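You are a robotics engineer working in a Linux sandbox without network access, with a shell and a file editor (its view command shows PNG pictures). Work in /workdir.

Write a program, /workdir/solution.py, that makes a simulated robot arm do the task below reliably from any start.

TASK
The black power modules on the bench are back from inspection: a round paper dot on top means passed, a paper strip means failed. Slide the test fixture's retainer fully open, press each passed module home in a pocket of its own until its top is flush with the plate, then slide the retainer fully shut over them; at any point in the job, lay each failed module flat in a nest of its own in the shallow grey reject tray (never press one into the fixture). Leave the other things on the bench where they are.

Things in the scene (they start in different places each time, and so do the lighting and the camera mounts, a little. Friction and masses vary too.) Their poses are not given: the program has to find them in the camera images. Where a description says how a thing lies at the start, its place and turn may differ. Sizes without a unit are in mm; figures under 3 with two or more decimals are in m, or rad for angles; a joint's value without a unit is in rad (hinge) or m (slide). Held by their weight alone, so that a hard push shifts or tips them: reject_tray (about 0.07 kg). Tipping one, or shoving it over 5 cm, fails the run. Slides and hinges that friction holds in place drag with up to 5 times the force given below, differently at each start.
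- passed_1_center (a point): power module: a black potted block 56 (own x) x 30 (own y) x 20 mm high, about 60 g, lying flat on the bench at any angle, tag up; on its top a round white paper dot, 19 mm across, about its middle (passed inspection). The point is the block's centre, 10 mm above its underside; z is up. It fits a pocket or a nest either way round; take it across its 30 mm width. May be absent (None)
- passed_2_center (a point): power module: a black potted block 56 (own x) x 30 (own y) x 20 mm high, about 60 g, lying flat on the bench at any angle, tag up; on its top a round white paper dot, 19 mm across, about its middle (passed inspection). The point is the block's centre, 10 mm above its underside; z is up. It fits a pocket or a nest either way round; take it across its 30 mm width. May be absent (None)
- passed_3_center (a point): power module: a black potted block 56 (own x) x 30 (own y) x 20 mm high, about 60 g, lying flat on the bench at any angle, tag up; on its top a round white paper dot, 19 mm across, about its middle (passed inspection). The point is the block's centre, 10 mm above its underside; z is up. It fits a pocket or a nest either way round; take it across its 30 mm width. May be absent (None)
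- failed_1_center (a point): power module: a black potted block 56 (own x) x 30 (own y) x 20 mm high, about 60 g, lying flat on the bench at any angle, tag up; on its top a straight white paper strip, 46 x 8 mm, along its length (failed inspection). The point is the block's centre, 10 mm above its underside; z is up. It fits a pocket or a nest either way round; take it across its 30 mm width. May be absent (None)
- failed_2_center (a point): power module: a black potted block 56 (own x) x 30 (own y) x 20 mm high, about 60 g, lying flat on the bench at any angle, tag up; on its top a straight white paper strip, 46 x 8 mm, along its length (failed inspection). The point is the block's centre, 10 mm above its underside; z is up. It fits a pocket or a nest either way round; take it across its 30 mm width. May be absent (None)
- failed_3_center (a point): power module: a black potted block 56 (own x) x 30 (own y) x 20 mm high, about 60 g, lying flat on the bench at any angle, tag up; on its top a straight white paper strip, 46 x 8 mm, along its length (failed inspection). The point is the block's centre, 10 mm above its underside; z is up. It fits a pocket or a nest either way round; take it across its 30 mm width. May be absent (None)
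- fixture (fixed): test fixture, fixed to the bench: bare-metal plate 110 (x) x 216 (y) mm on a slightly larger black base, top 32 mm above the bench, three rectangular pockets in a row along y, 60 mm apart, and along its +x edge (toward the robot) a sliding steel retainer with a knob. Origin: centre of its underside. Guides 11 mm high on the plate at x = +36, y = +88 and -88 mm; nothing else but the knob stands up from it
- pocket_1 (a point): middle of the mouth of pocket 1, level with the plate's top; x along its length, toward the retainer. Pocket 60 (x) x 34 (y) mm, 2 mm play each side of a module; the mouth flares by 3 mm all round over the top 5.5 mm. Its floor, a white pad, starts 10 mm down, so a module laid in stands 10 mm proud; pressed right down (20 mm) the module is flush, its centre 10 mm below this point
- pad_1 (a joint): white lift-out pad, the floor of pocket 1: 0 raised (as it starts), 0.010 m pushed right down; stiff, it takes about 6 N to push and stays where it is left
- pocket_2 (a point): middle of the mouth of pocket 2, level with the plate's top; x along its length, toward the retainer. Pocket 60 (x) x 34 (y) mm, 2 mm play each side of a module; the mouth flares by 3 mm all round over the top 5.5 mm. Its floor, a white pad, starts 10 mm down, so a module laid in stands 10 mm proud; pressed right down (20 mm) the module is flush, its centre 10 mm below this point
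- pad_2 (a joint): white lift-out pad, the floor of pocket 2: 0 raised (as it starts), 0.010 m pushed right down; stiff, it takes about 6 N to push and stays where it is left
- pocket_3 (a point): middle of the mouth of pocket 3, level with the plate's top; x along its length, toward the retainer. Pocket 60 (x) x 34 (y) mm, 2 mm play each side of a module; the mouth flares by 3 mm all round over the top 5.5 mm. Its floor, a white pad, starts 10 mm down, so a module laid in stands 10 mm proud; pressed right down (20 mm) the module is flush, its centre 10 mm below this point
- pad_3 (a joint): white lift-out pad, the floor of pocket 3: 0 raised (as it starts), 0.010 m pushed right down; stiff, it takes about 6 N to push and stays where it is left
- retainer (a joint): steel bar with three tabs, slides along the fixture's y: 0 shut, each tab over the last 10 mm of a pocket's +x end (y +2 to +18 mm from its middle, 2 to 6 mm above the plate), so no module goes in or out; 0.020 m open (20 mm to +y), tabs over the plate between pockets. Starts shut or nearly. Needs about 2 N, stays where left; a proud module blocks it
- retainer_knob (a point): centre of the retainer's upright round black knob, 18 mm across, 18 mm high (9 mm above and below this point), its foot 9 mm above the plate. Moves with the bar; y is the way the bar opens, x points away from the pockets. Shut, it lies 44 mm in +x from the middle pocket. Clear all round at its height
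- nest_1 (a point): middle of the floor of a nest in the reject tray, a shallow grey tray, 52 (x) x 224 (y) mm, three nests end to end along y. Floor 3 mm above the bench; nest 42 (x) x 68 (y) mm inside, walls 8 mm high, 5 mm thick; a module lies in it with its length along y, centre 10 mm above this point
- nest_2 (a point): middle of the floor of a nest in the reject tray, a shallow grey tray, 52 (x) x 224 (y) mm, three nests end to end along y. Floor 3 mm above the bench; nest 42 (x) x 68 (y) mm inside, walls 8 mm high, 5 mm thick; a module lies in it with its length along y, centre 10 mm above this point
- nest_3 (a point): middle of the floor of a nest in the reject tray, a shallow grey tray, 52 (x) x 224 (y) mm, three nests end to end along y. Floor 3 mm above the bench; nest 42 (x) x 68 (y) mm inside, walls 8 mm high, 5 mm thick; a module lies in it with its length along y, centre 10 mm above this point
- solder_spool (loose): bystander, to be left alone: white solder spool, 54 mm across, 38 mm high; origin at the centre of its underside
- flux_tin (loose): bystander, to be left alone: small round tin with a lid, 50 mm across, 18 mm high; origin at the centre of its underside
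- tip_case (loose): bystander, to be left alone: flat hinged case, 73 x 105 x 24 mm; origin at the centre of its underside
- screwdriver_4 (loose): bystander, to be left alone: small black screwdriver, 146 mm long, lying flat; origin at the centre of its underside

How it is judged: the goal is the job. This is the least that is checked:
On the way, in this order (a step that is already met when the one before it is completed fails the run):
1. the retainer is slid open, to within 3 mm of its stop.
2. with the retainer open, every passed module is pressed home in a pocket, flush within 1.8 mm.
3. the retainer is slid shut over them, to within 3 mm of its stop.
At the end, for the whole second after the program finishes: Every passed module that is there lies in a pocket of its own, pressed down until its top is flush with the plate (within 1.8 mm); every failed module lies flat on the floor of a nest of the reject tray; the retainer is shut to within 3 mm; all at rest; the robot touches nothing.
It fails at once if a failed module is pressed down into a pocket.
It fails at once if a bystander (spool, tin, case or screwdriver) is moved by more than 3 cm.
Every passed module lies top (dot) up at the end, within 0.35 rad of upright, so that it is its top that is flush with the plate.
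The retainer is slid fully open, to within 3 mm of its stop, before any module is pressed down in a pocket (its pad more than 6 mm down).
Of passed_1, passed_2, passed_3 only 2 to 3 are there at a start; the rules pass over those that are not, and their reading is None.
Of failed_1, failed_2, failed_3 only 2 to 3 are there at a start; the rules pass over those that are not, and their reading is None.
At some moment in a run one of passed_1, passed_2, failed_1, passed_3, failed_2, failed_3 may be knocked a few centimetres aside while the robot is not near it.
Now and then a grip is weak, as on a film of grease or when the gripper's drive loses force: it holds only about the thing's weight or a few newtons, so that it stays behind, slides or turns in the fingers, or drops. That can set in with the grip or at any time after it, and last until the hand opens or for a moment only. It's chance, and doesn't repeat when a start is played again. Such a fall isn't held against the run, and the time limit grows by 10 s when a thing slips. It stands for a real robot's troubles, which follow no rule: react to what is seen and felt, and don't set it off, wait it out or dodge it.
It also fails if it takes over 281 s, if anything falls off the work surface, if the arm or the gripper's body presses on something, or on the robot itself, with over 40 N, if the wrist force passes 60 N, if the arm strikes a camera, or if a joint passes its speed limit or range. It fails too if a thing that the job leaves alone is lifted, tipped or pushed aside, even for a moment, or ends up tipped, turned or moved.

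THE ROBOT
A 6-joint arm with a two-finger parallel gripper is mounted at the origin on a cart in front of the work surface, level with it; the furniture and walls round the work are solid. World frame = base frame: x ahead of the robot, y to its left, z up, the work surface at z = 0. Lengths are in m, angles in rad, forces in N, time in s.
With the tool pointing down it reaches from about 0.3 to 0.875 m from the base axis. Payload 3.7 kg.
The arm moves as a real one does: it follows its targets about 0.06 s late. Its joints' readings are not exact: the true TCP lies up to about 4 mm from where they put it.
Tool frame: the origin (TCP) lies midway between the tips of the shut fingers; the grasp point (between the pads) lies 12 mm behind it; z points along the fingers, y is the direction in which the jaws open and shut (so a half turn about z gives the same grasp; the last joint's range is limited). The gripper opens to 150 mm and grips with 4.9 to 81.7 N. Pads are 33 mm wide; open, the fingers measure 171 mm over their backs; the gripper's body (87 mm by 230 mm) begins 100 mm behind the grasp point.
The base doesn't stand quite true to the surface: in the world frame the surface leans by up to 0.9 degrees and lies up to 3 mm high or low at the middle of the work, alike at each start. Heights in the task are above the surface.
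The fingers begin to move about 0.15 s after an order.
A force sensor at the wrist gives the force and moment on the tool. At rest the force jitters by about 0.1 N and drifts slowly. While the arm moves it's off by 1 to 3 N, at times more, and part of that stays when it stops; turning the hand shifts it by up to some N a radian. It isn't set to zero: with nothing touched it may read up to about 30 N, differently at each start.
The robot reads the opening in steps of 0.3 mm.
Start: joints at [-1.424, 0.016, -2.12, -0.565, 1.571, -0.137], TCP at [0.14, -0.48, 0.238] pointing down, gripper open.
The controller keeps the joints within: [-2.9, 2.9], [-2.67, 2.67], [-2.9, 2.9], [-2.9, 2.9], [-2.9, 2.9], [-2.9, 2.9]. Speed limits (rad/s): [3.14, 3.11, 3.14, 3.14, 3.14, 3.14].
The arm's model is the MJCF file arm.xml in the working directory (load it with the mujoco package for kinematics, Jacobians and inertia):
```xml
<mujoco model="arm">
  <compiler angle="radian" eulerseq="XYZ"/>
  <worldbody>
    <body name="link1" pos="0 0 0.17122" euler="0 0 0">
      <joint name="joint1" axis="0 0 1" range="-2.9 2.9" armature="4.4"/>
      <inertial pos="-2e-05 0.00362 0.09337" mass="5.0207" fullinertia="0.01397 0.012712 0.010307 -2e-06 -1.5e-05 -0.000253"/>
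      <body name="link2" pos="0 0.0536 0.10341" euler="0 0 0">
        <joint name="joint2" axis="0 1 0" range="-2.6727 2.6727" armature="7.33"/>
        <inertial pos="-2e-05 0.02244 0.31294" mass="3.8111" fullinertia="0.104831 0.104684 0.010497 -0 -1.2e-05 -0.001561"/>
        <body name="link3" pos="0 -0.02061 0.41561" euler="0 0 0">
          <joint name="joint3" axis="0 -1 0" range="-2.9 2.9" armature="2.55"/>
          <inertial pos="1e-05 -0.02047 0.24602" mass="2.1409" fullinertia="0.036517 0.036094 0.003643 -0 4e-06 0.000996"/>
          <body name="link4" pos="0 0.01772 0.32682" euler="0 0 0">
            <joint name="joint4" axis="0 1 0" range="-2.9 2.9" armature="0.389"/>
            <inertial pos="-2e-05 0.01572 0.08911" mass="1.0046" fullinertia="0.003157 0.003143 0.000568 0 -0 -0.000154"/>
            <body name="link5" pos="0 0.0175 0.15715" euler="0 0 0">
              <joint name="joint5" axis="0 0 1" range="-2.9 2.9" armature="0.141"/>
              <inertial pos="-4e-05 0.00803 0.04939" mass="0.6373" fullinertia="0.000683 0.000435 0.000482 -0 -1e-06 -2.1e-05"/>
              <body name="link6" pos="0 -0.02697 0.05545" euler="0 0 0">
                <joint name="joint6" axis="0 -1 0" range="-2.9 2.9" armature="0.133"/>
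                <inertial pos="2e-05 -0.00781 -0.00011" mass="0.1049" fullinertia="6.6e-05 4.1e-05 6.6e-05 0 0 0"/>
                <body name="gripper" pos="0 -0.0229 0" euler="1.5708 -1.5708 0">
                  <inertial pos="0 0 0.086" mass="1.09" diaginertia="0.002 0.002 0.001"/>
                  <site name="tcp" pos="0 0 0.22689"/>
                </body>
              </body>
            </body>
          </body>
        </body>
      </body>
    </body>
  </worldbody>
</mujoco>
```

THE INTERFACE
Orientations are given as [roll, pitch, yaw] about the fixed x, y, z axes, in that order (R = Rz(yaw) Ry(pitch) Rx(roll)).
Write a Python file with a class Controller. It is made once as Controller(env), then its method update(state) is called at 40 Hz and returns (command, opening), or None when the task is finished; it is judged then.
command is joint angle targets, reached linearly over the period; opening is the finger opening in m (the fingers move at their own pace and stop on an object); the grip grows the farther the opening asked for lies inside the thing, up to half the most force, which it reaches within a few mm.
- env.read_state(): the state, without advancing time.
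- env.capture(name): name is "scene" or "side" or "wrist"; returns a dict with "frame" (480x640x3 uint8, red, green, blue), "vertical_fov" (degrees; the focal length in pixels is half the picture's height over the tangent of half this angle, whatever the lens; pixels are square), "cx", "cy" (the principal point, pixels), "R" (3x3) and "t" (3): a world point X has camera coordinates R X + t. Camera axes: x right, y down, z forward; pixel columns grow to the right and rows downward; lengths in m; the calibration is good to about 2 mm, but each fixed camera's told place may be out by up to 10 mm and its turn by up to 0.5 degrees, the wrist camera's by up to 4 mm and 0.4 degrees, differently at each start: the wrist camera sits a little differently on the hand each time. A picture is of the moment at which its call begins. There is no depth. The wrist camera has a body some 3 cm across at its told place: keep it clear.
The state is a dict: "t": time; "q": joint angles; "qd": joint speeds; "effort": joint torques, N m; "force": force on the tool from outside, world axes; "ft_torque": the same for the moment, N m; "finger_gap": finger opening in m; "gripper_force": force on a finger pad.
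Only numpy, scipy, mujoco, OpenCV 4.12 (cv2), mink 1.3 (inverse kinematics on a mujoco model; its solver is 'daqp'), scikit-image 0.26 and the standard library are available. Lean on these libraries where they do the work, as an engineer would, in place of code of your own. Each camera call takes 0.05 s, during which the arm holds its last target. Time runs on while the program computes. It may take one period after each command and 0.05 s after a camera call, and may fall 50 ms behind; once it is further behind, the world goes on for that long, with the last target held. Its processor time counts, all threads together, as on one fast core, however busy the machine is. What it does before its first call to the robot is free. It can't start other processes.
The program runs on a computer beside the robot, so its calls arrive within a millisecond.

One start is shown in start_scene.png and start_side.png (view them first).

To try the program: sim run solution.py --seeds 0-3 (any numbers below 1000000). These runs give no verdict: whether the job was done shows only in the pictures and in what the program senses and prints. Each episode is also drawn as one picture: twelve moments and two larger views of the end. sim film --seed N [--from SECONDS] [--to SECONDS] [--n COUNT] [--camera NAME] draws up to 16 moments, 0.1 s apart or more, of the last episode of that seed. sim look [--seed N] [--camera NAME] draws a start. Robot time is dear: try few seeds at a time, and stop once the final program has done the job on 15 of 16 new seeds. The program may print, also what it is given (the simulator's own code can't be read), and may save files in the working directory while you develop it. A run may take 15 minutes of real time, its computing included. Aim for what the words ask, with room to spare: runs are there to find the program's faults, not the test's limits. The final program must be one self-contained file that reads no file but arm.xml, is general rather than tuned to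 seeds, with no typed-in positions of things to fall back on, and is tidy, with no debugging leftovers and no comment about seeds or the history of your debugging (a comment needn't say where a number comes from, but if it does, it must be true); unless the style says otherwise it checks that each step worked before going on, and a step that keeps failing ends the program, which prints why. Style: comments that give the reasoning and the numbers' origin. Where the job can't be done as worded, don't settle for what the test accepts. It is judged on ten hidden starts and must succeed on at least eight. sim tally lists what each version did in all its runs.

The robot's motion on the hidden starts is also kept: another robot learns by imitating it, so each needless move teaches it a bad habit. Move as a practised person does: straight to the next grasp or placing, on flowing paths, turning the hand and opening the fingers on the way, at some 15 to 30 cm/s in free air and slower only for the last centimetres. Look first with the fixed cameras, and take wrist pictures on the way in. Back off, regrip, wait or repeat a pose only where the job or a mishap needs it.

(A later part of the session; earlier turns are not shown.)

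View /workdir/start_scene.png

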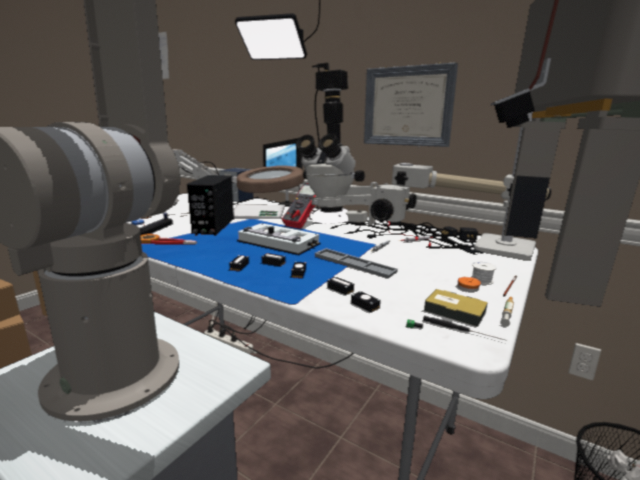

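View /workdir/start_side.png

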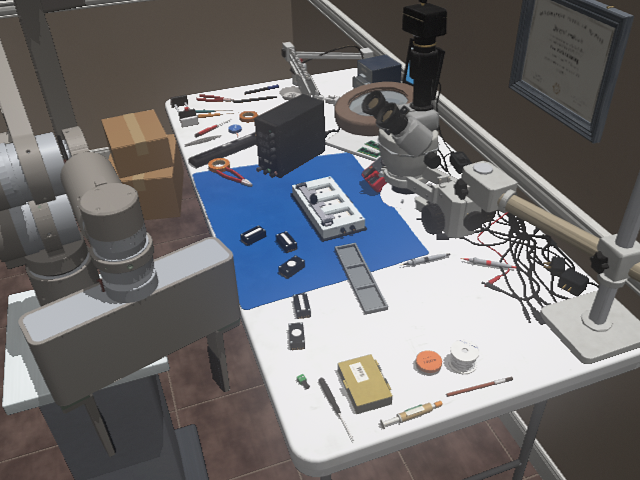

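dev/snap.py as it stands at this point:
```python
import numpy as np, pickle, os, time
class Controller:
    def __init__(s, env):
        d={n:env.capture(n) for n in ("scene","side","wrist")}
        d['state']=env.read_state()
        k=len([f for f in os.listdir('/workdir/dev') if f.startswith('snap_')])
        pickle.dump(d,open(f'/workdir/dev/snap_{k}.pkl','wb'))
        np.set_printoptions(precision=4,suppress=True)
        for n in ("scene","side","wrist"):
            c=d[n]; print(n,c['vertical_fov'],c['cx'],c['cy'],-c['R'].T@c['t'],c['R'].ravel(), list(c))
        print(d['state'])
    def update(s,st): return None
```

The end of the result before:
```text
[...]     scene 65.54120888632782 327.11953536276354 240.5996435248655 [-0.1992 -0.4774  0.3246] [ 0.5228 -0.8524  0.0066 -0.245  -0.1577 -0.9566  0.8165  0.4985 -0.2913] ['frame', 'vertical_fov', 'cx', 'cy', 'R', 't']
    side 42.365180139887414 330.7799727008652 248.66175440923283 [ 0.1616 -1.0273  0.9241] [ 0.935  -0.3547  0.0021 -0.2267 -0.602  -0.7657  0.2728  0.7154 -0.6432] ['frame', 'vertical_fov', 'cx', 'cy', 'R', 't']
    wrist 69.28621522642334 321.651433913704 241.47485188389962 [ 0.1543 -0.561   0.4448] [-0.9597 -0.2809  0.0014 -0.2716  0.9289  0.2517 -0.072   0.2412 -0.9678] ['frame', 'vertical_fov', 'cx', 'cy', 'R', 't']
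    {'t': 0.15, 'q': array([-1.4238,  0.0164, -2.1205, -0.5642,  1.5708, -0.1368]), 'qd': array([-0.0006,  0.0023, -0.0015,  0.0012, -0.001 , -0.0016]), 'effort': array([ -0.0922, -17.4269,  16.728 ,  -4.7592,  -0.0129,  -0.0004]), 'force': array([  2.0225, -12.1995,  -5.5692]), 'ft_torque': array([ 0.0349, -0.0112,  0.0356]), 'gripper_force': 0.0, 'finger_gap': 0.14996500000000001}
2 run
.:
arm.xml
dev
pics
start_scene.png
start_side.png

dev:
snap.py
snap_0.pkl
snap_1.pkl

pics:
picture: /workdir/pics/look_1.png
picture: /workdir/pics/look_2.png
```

```bash
cd /workdir; for s in 4 5 6 7; do sim look --seed $s --camera side; done; cat > dev/rect.py <<'E'
import numpy as np, pickle, cv2, sys
def K(c):
    f=240/np.tan(np.radians(c['vertical_fov'])/2); return np.array([[f,0,c['cx']],[0,f,c['cy']],[0,0,1]])
def ortho(c,z,x0=0.2,x1=0.95,y0=-0.55,y1=0.45,res=0.001):
    xs=np.arange(x1,x0,-res); ys=np.arange(y1,y0,-res)
    X,Y=np.meshgrid(xs,ys,indexing='ij')
    P=np.stack([X,Y,np.full_like(X,z)],-1)@c['R'].T+c['t']
    p=P@K(c).T
    return cv2.remap(c['frame'],(p[...,0]/p[...,2]).astype('f4'),(p[...,1]/p[...,2]).astype('f4'),cv2.INTER_CUBIC)
if __name__=='__main__':
  for k in (0,1):
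    d=pickle.load(open(f'dev/snap_{k}.pkl','rb'))
    cv2.imwrite(f'dev/o{k}.png',np.vstack([ortho(d['side'],0.02),ortho(d['scene'],0.02)])[...,::-1])
    cv2.imwrite(f'dev/w{k}.png',d['wrist']['frame'][...,::-1])
E
python dev/rect.py; python -c "
import cv2,numpy as np
a=[cv2.imread(f'pics/look_{i}.png') for i in range(1,7)]
print(a[0].shape)
cv2.imwrite('dev/m.png',np.vstack([np.hstack(a[:3]),np.hstack(a[3:])]))"
```

View /workdir/dev/m.png

View /workdir/dev/o0.png

View /workdir/dev/w0.png

```text
picture: /workdir/pics/look_3.png
picture: /workdir/pics/look_4.png
picture: /workdir/pics/look_5.png
picture: /workdir/pics/look_6.png
(480, 640, 3)
```

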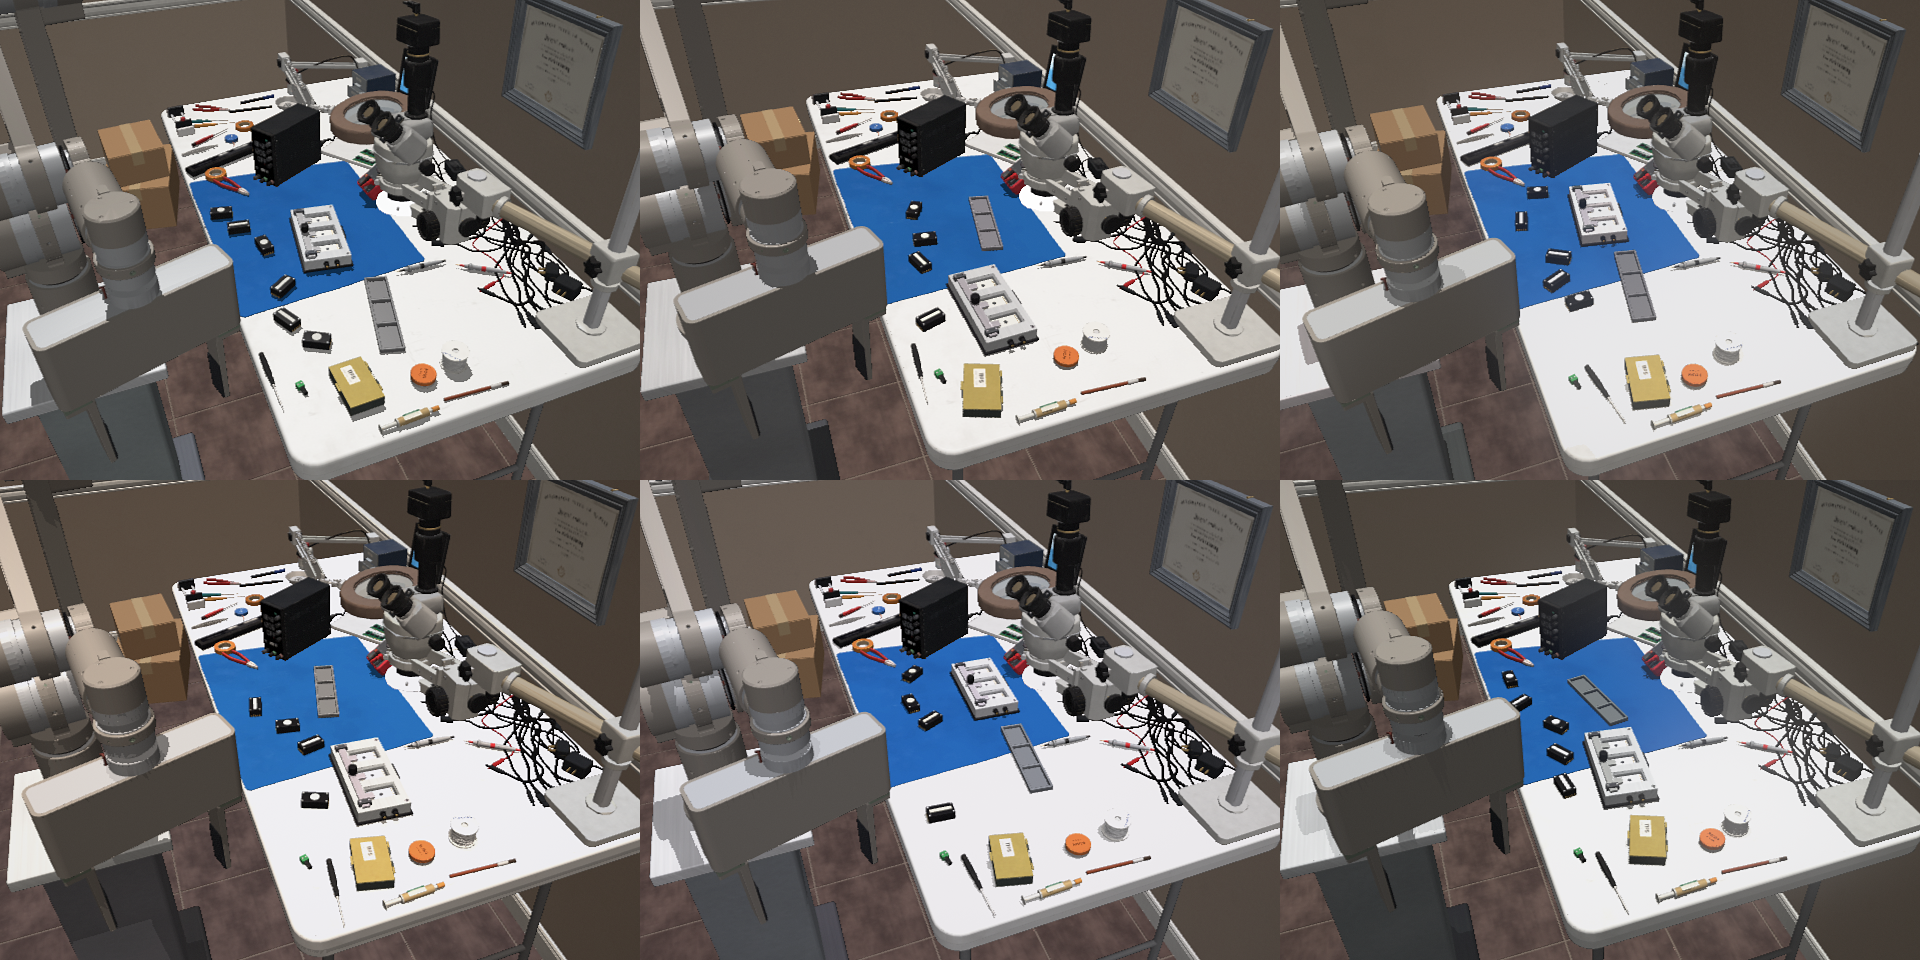

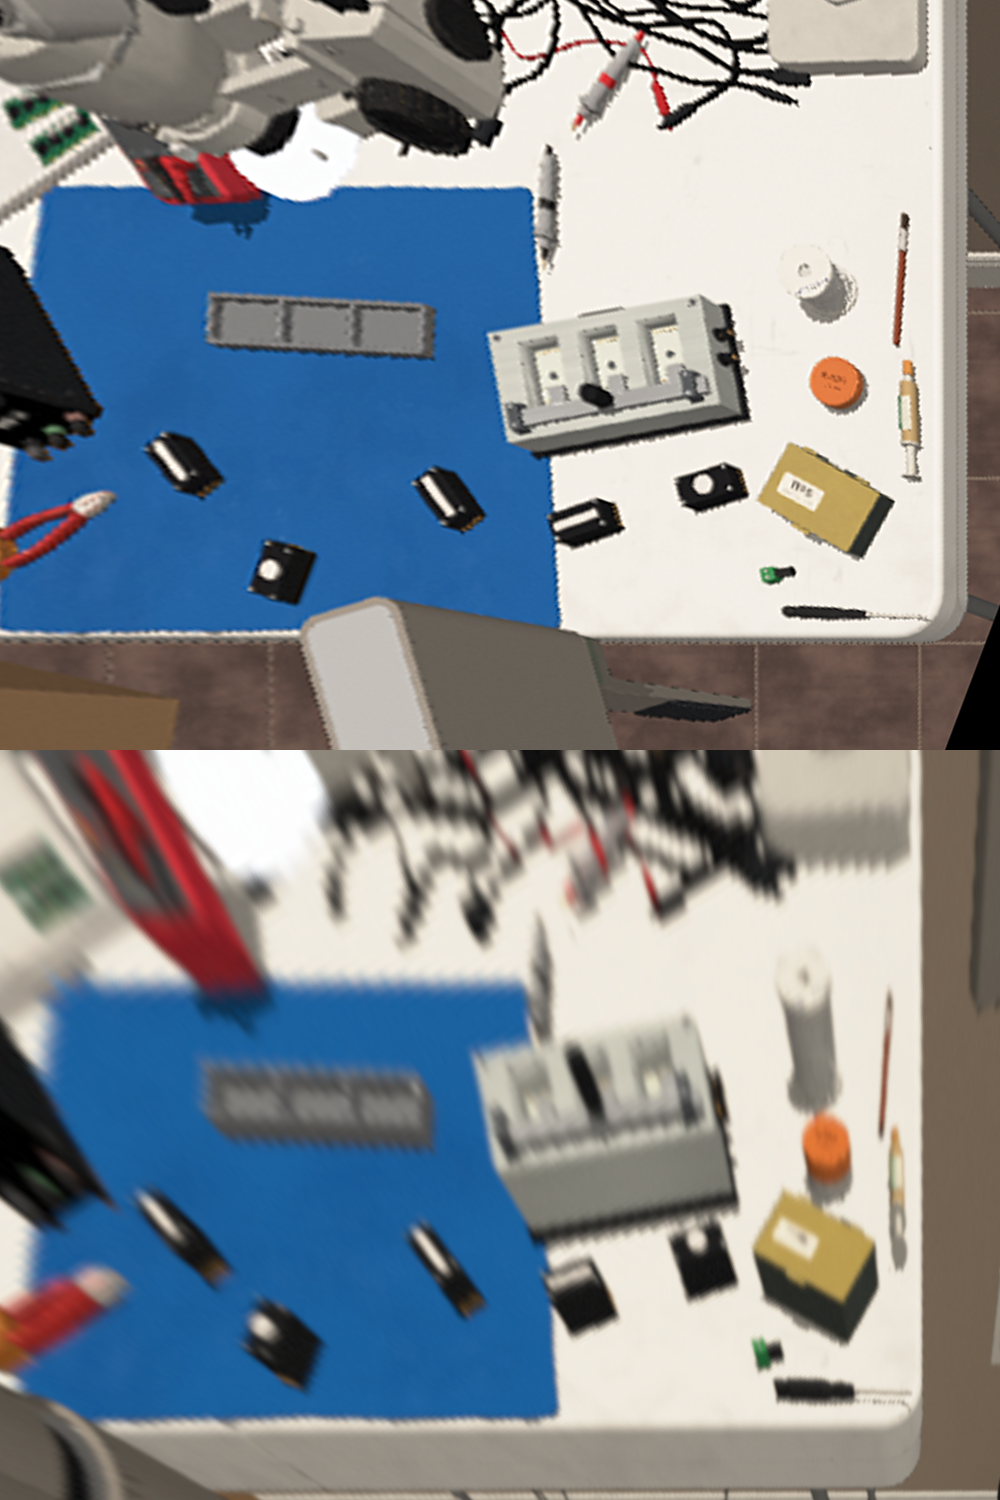

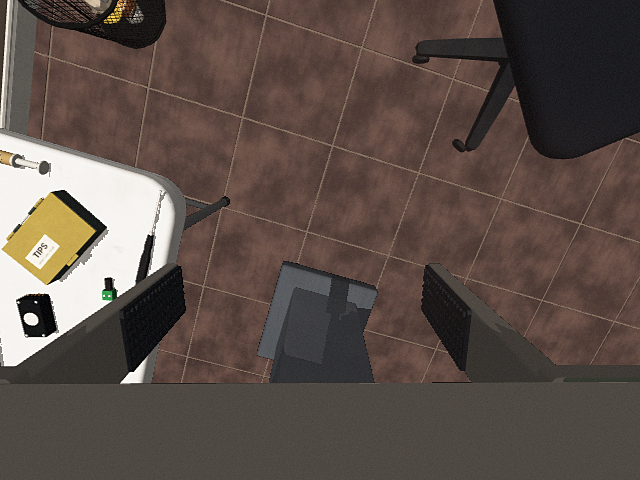

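```bash
cd /workdir; cat > dev/k.py <<'E'
import mujoco, numpy as np, pickle,sys
sys.path.insert(0,'dev')
from rect import K
np.set_printoptions(precision=4,suppress=True)
m=mujoco.MjModel.from_xml_path('arm.xml'); d=mujoco.MjData(m)
for k in (0,1):
  s=pickle.load(open(f'dev/snap_{k}.pkl','rb'))
  d.qpos[:]=s['state']['q']; mujoco.mj_kinematics(m,d)
  p=d.site_xpos[0]; R=d.site_xmat[0].reshape(3,3); print(p,R)
  c=s['wrist']; C=-c['R'].T@c['t']; print('cam in tool',R.T@(C-p), R.T@c['R'].T)
print(d.xpos)
s=pickle.load(open(f'dev/snap_0.pkl','rb'))
import cv2
cv2.imwrite('dev/a.png',cv2.resize(np.vstack([s['scene']['frame'][:320],s['side']['frame'][:320]]),None,fx=2,fy=2,interpolation=cv2.INTER_CUBIC)[...,::-1])
E
python dev/k.py
```

View /workdir/dev/a.png

```text
[ 0.1399 -0.4794  0.2377] [[ 0.28   -0.96   -0.0003]
 [-0.96   -0.28    0.0019]
 [-0.0019 -0.0003 -1.    ]]
cam in tool [ 0.082   0.009  -0.2072] [[ 0.001  -0.9683 -0.2499]
 [ 1.      0.0005  0.0018]
 [-0.0016 -0.2499  0.9683]]
[ 0.1399 -0.4794  0.2378] [[ 0.28   -0.96   -0.0002]
 [-0.96   -0.28    0.0018]
 [-0.0018 -0.0003 -1.    ]]
cam in tool [ 0.082   0.009  -0.2072] [[ 0.001  -0.9683 -0.25  ]
 [ 1.      0.0006  0.0018]
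 [-0.0016 -0.25    0.9683]]
[[ 0.      0.      0.    ]
 [ 0.      0.      0.1712]
 [ 0.053   0.0079  0.2746]
 [ 0.0336 -0.0019  0.6902]
 [ 0.0916 -0.2722  0.5149]
 [ 0.1319 -0.4251  0.5146]
 [ 0.14   -0.4799  0.4875]
 [ 0.14   -0.4798  0.4646]]
```

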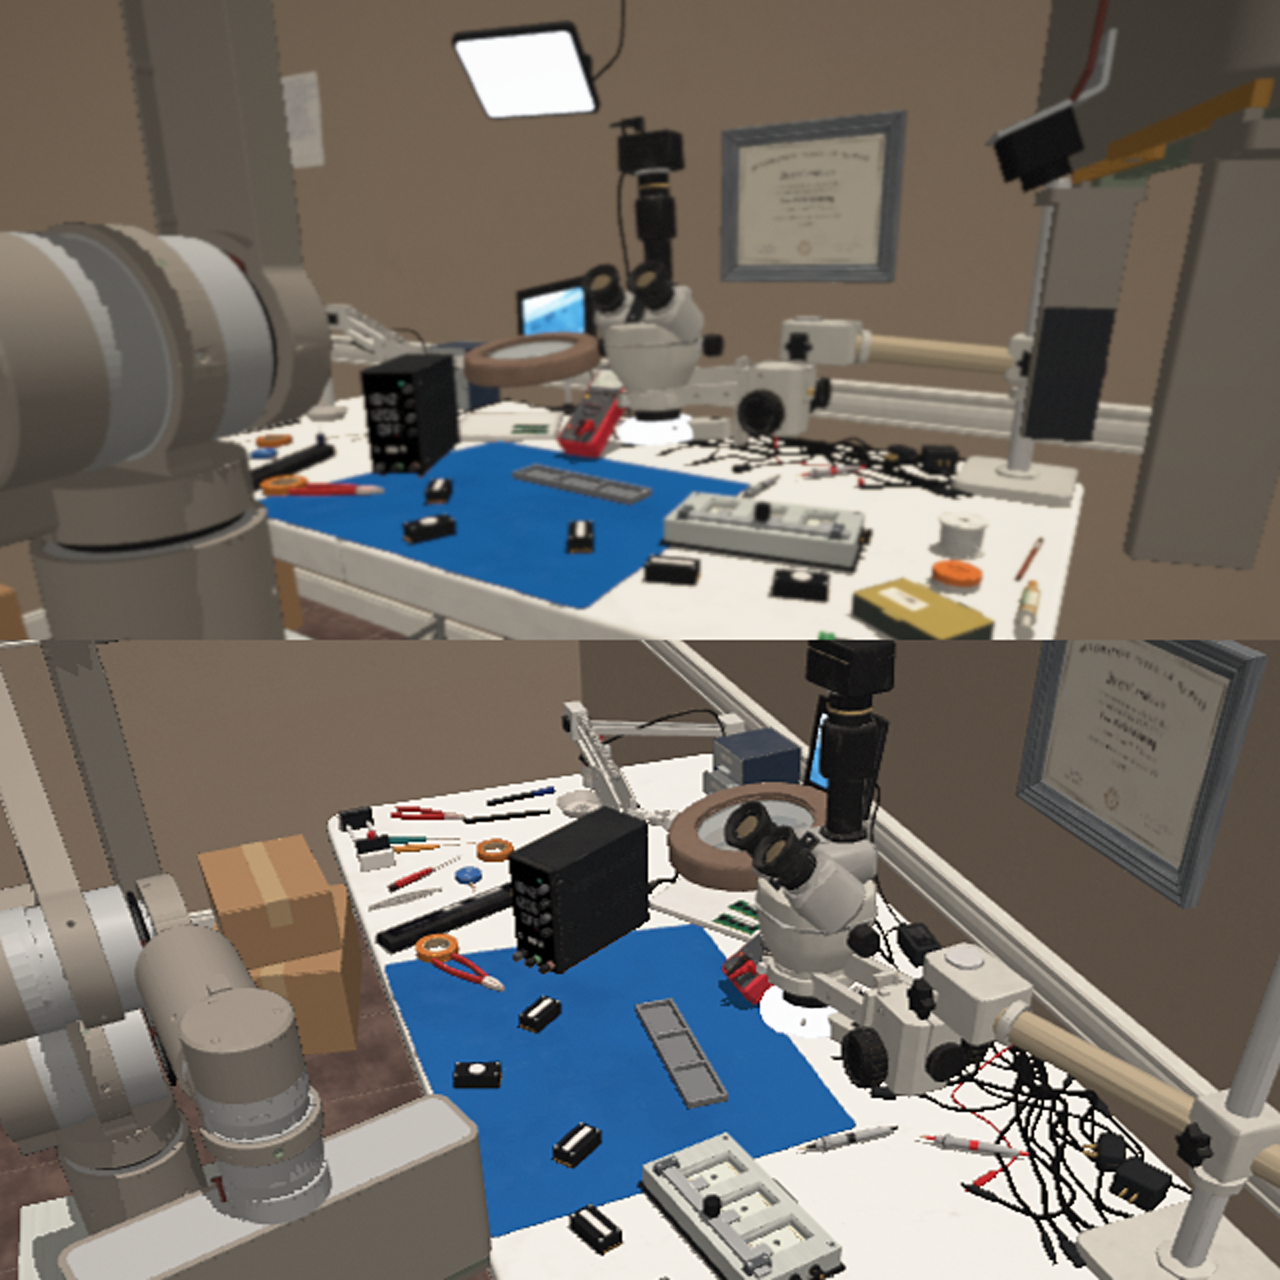

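```bash
cd /workdir; cat > dev/t.py <<'E'
import numpy as np, pickle,sys,cv2
sys.path.insert(0,'dev')
from rect import K
np.set_printoptions(precision=3,suppress=True)
s=pickle.load(open(f'dev/snap_0.pkl','rb'))
P=[K(s[n])@np.c_[s[n]['R'],s[n]['t']] for n in('scene','side')]
for n,a,b in [('eye1',(649,278),(768,856)),('eye2',(602,280),(742,824)),('ps fl',(362,372),(510,852)),('ps fr',(410,372),(546,875)),('ps br',(452,358),(648,822)),('ps foot',(420,472),(560,968)),('knob',(760,412),(862,1055)),('ring',(530,360),(745,830)),('lens',(655,415),(805,998)),('fknob',(762,508),(711,1203))]:
    a=np.array(a)/2; b=(np.array(b)-[0,640])/2
    X=cv2.triangulatePoints(P[0],P[1],a,b).ravel(); print(n,X[:3]/X[3])
E
python dev/t.py
```

```text
eye1 [0.708 0.085 0.291]
eye2 [0.716 0.171 0.287]
ps fl [0.509 0.454 0.154]
ps fr [0.535 0.379 0.155]
ps br [0.716 0.485 0.149]
ps foot [ 0.552  0.398 -0.002]
knob [ 0.767 -0.065  0.109]
ring [0.839 0.423 0.142]
lens [0.783 0.112 0.075]
fknob [ 0.543 -0.169  0.049]
```

```bash
cd /workdir; cat > dev/survey.py <<'E'
import numpy as np, pickle, os, mujoco
from scipy.spatial.transform import Rotation as Ro
class Controller:
    def __init__(s, env):
        s.env=env; s.m=mujoco.MjModel.from_xml_path('arm.xml'); s.d=mujoco.MjData(s.m)
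        s.q=env.read_state()['q'].copy(); s.g=s.run(); s.gap=0.15
    def fk(s,q):
        s.d.qpos[:]=q; mujoco.mj_kinematics(s.m,s.d); mujoco.mj_comPos(s.m,s.d)
        return s.d.site_xpos[0].copy(), s.d.site_xmat[0].reshape(3,3).copy()
    def ik(s,x):
        c,n=np.cos(x[3]),np.sin(x[3]); R=np.array([[c,n,0],[n,-c,0],[0,0,-1]])
        for i in range(4):
            p,r=s.fk(s.q); J=np.zeros((6,6)); mujoco.mj_jacSite(s.m,s.d,J[:3],J[3:],0)
            s.q=s.q+np.linalg.solve(J,np.r_[x[:3]-p,Ro.from_matrix(R@r.T).as_rotvec()])
        return s.q
    def run(s):
        out=[]
        def cap(n):
            st=s.env.read_state(); c=s.env.capture(n); c['name']=n; c['state']=st; out.append(c)
        cap('side');cap('scene');cap('wrist')
        p,R=s.fk(s.q); x=np.r_[p,np.arctan2(R[1,0],R[0,0])]
        for g,T,gap in [((0.44,-0.2,0.2,0),2.,0.06),((0.52,-0.17,0.11,0),1.,0.03),((0.5,0.15,0.11,0),1.6,0.0),((0.40,0.05,0.08,0.8),1.,0.06)]:
            g=np.array(g); s.gap=gap; N=int(T*40)
            for i in range(1,N+1):
                u=i/N; yield s.ik(x+(g-x)*u**3*(10-15*u+6*u*u)),s.gap
                if i==N//2: cap('wrist')
            x=g
            for i in range(8): yield s.q,s.gap
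            cap('wrist')
            if gap==0.06: cap('side')
        k=len([f for f in os.listdir('/workdir/dev') if f.startswith('surv_')])
        pickle.dump(out,open(f'/workdir/dev/surv_{k}.pkl','wb'))
    def update(s,st): return next(s.g,None)
E
sim run dev/survey.py --seeds 0; sim run dev/survey.py --seeds 2;  python -c "
import cv2,numpy as np,pickle
for k in (0,1):
  a=[c['frame'] for c in pickle.load(open(f'dev/surv_{k}.pkl','rb'))[2:] if c['name']=='wrist']
  cv2.imwrite(f'dev/m{k}.png',np.vstack([np.hstack(a[i:i+3]) for i in (0,3,6)])[...,::-1])"
```

View /workdir/dev/m0.png

View /workdir/dev/m1.png

```text
seed 0: ran (8.35 s)
  peaks (forces smoothed over 0.04 s; joint_speed as a share of its limit): {'wrist_N': 4.18, 'joint_speed': 0.62}
seed 0 drawn, picture: /workdir/pics/film_3_0.png
1 run
seed 2: ran (8.35 s)
  peaks (forces smoothed over 0.04 s; joint_speed as a share of its limit): {'wrist_N': 4.18, 'joint_speed': 0.62}
seed 2 drawn, picture: /workdir/pics/film_4_2.png
1 run
```

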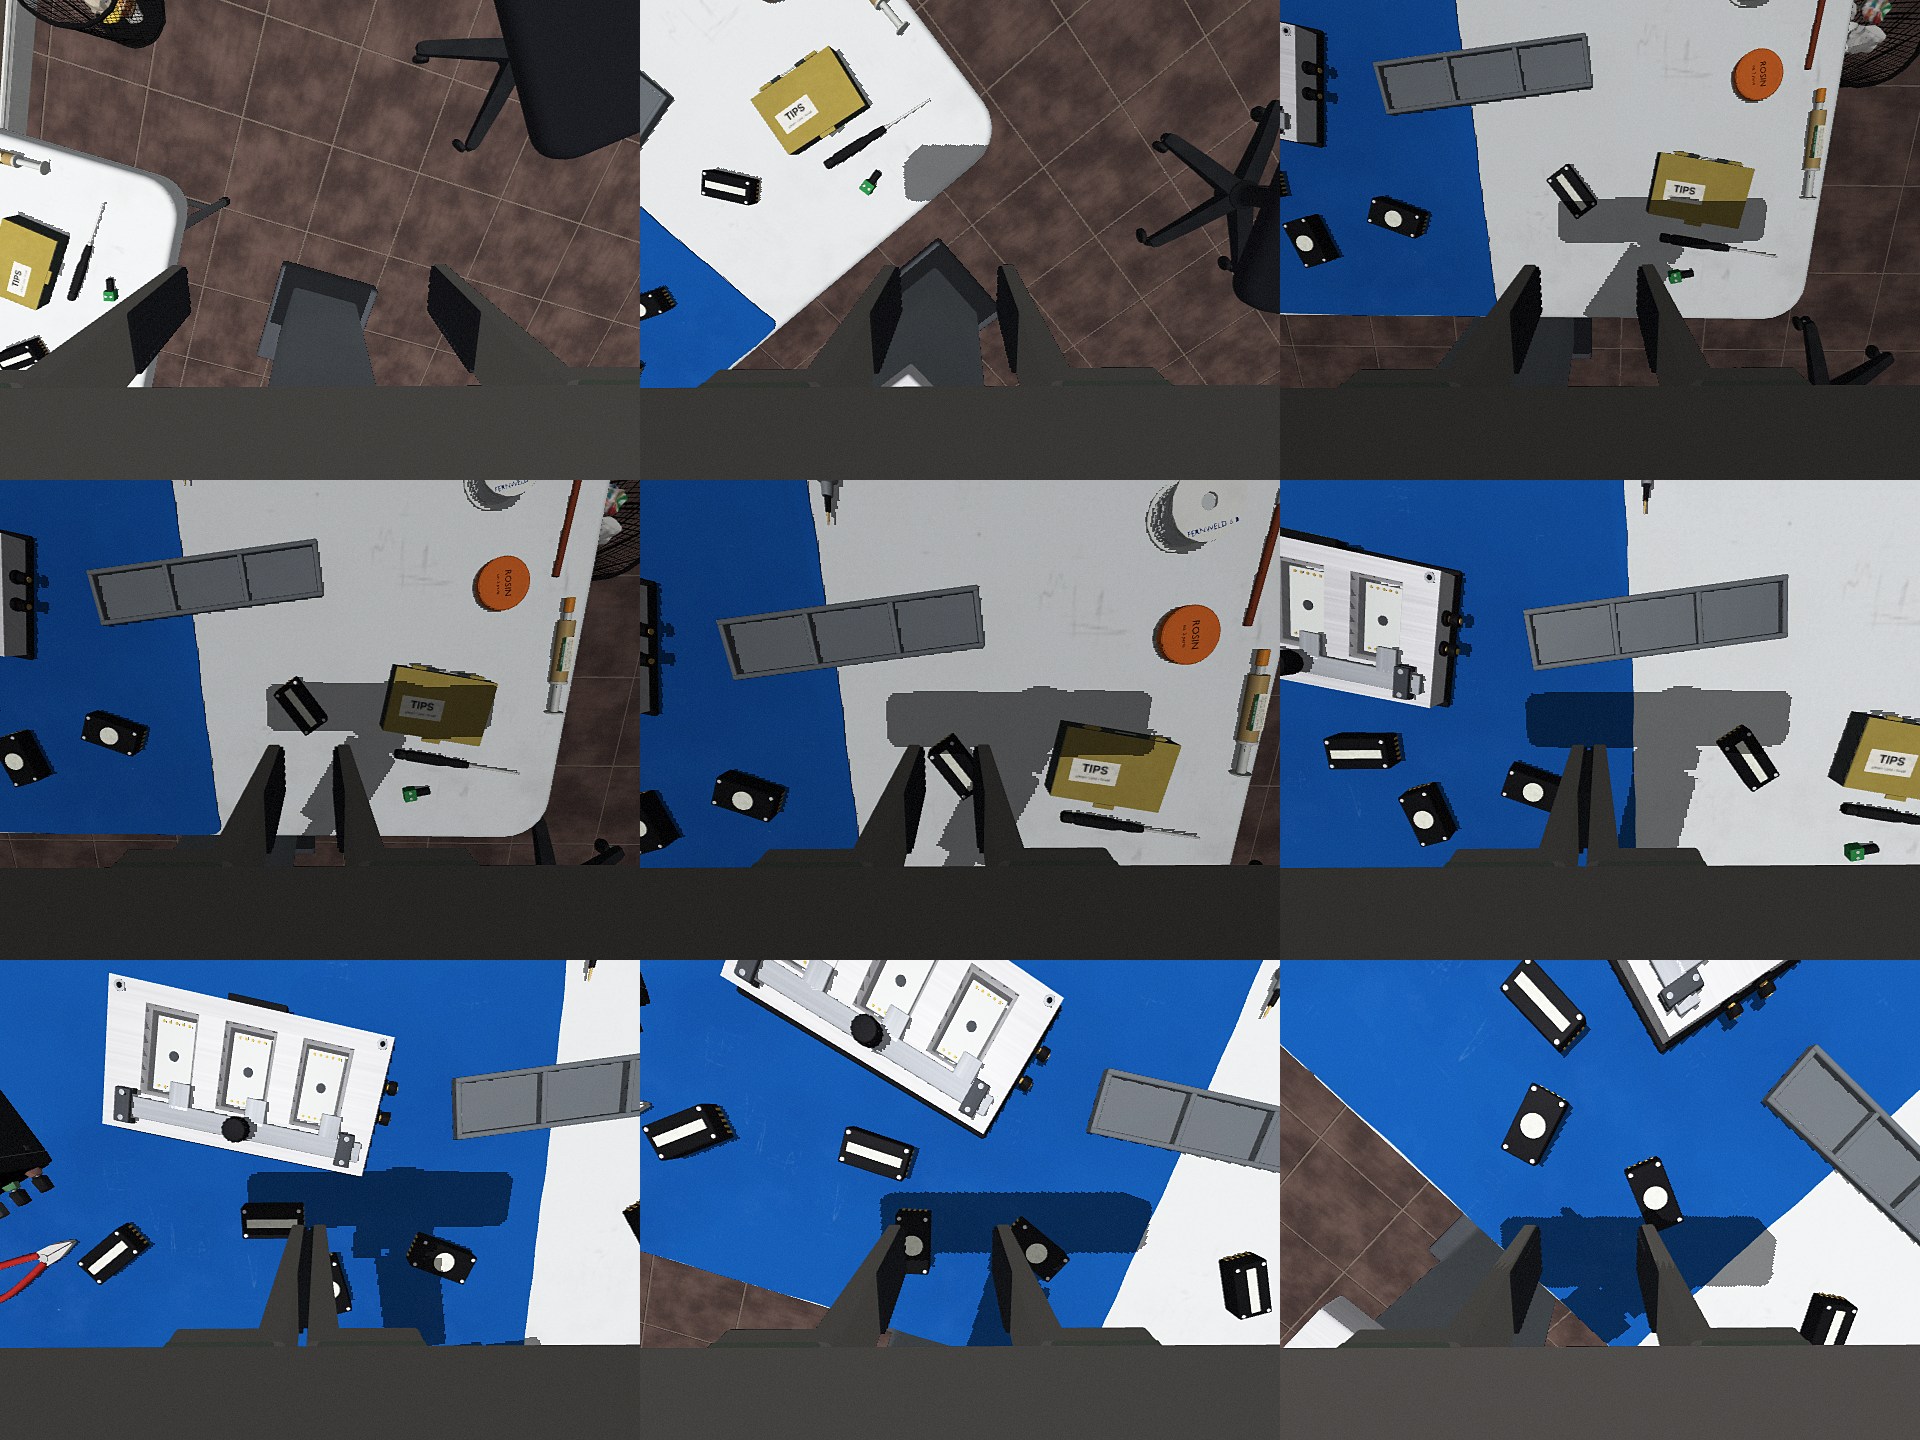

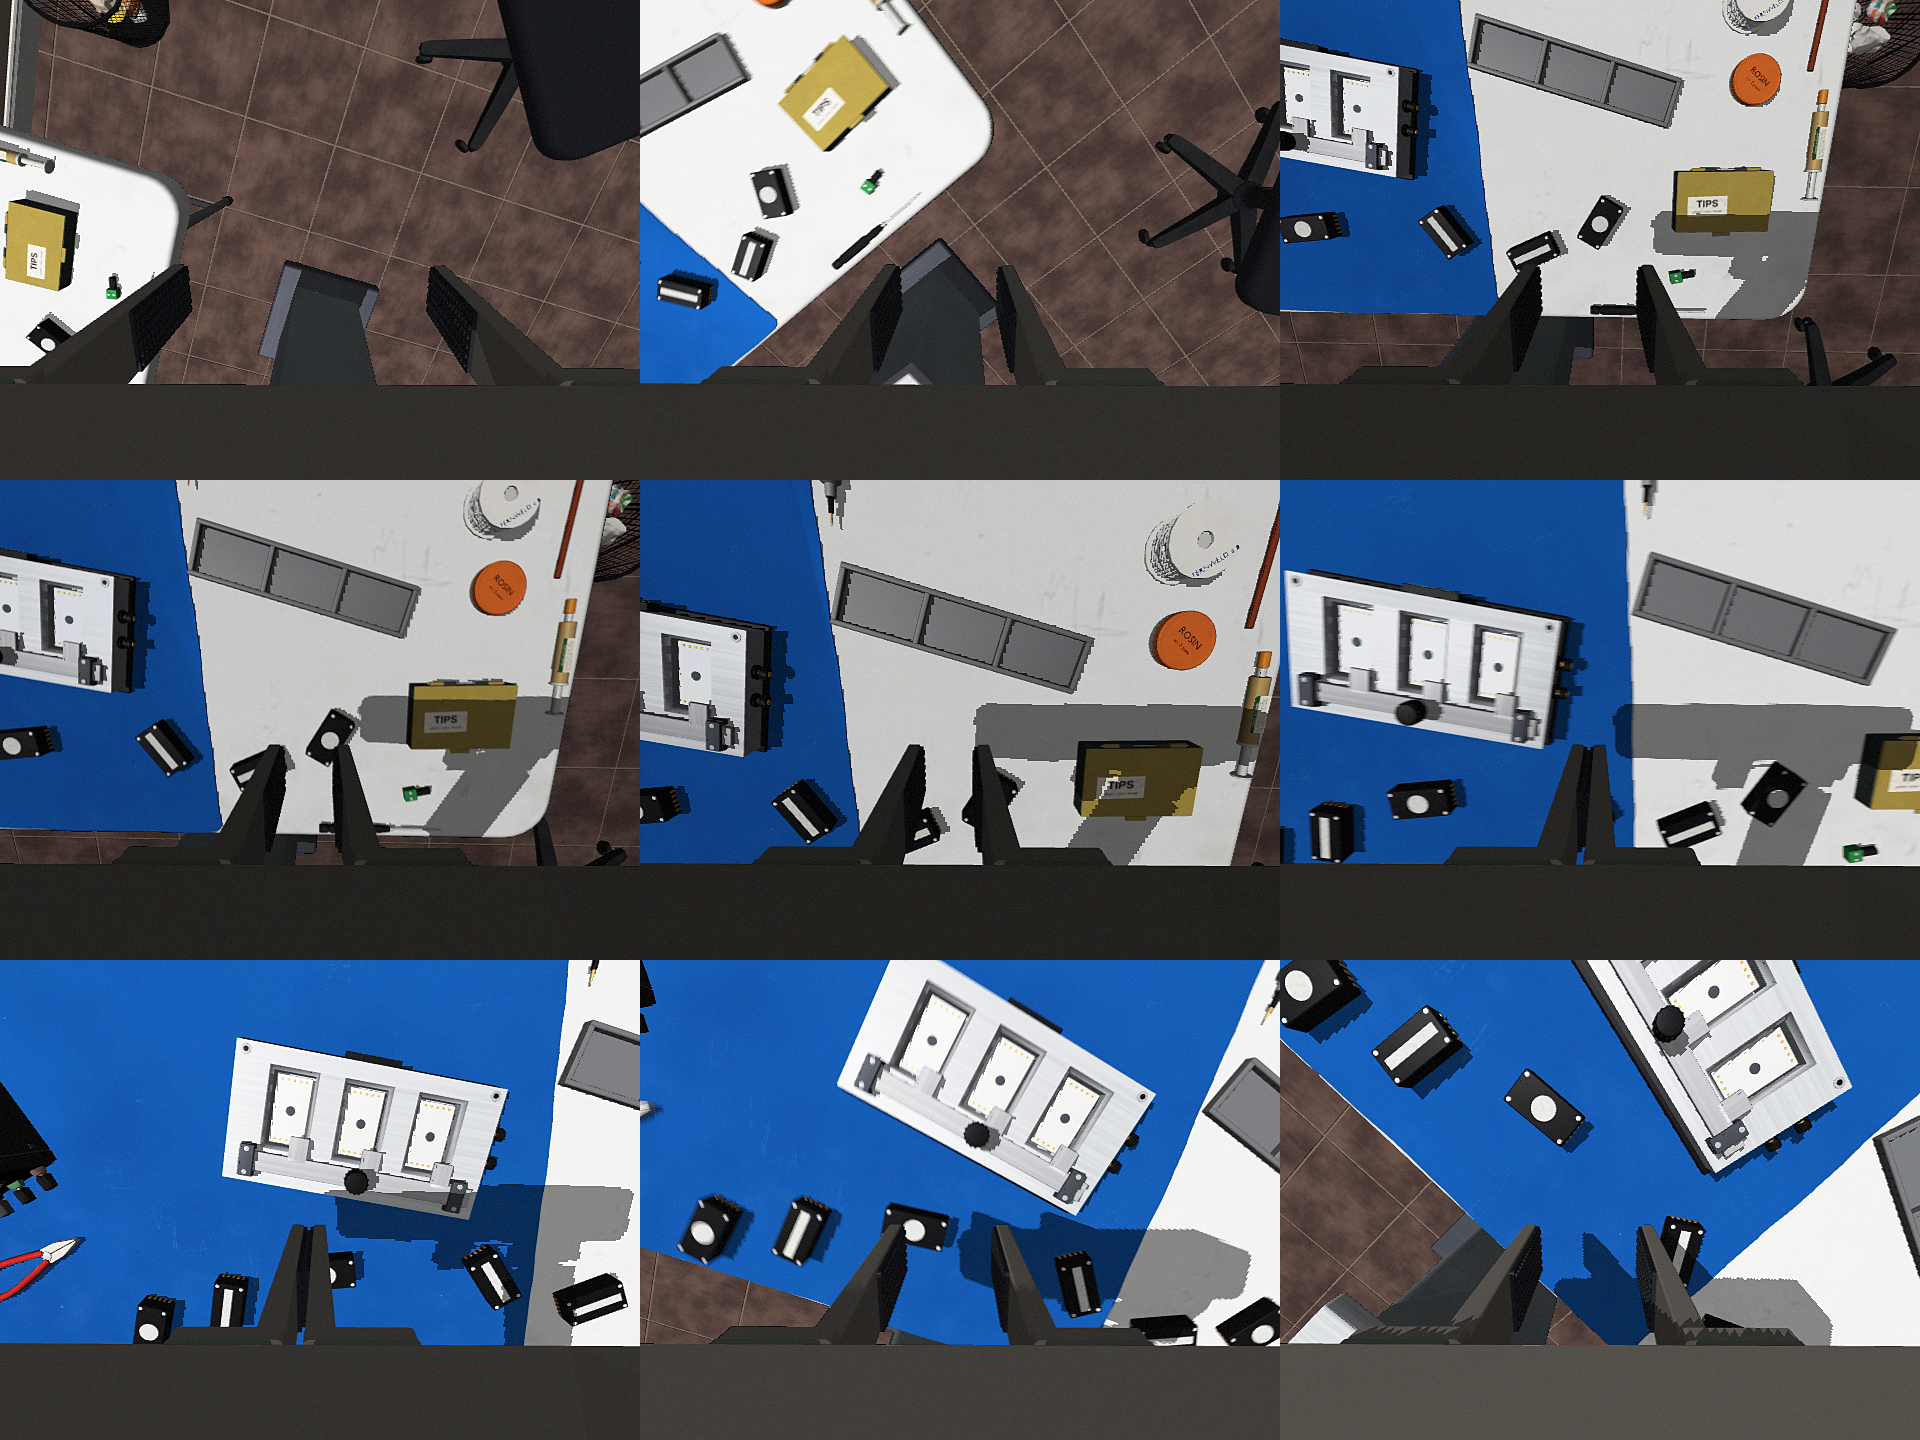

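```bash
cd /workdir; cat > dev/snap.py <<'E'
import numpy as np, pickle, zlib
class Controller:
    def __init__(s, env):
        d={n:env.capture(n) for n in ("scene","side","wrist")}
        d['state']=env.read_state()
        k=zlib.crc32(d['side']['t'].tobytes())%100000
        pickle.dump(d,open(f'/workdir/dev/snap_{k}.pkl','wb')); print(k)
    def update(s,st): return None
E
sim run dev/snap.py --seeds 2-15 | grep -v -e peaks -e printed | paste - - ; python -c "
import cv2,numpy as np,pickle,sys
sys.path.insert(0,'dev')
from rect import *
a=[c for c in pickle.load(open('dev/surv_0.pkl','rb'))[2:] if c['name']=='wrist']
b=[c for c in pickle.load(open('dev/surv_1.pkl','rb'))[2:] if c['name']=='wrist']
r=lambda f:cv2.resize(f,None,fx=3,fy=3,interpolation=cv2.INTER_CUBIC)
g=lambda f:((f/255.)**0.55*255).astype('u1')
cv2.imwrite('dev/a.png',np.vstack([np.hstack([r(a[6]['frame'][0:240,90:410]),r(b[6]['frame'][60:300,200:520])]),np.hstack([r(g(a[8]['frame'][100:340,180:500])),r(g(b[4]['frame'][160:400,160:480]))])])[...,::-1])"
```

View /workdir/dev/a.png

```text
seed 2: ran (1.45 s)	    43018
seed 3: ran (1.59 s, 0.14 s of it while the program computed)	    60934
seed 4: ran (1.6 s, 0.15 s of it while the program computed)	    38608
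seed 5: ran (1.45 s)	    15945
seed 6: ran (1.53 s, 0.08 s of it while the program computed)	    18245
seed 7: ran (1.45 s)	    75812
seed 8: ran (1.57 s, 0.12 s of it while the program computed)	    91920
seed 9: ran (1.45 s)	    67450
seed 10: ran (1.45 s)	    42958
seed 11: ran (1.45 s)	    40503
seed 12: ran (1.45 s)	    51792
seed 13: ran (1.45 s)	    90251
seed 14: ran (1.45 s)	    62910
seed 15: ran (1.45 s)	    66952
14 run
```

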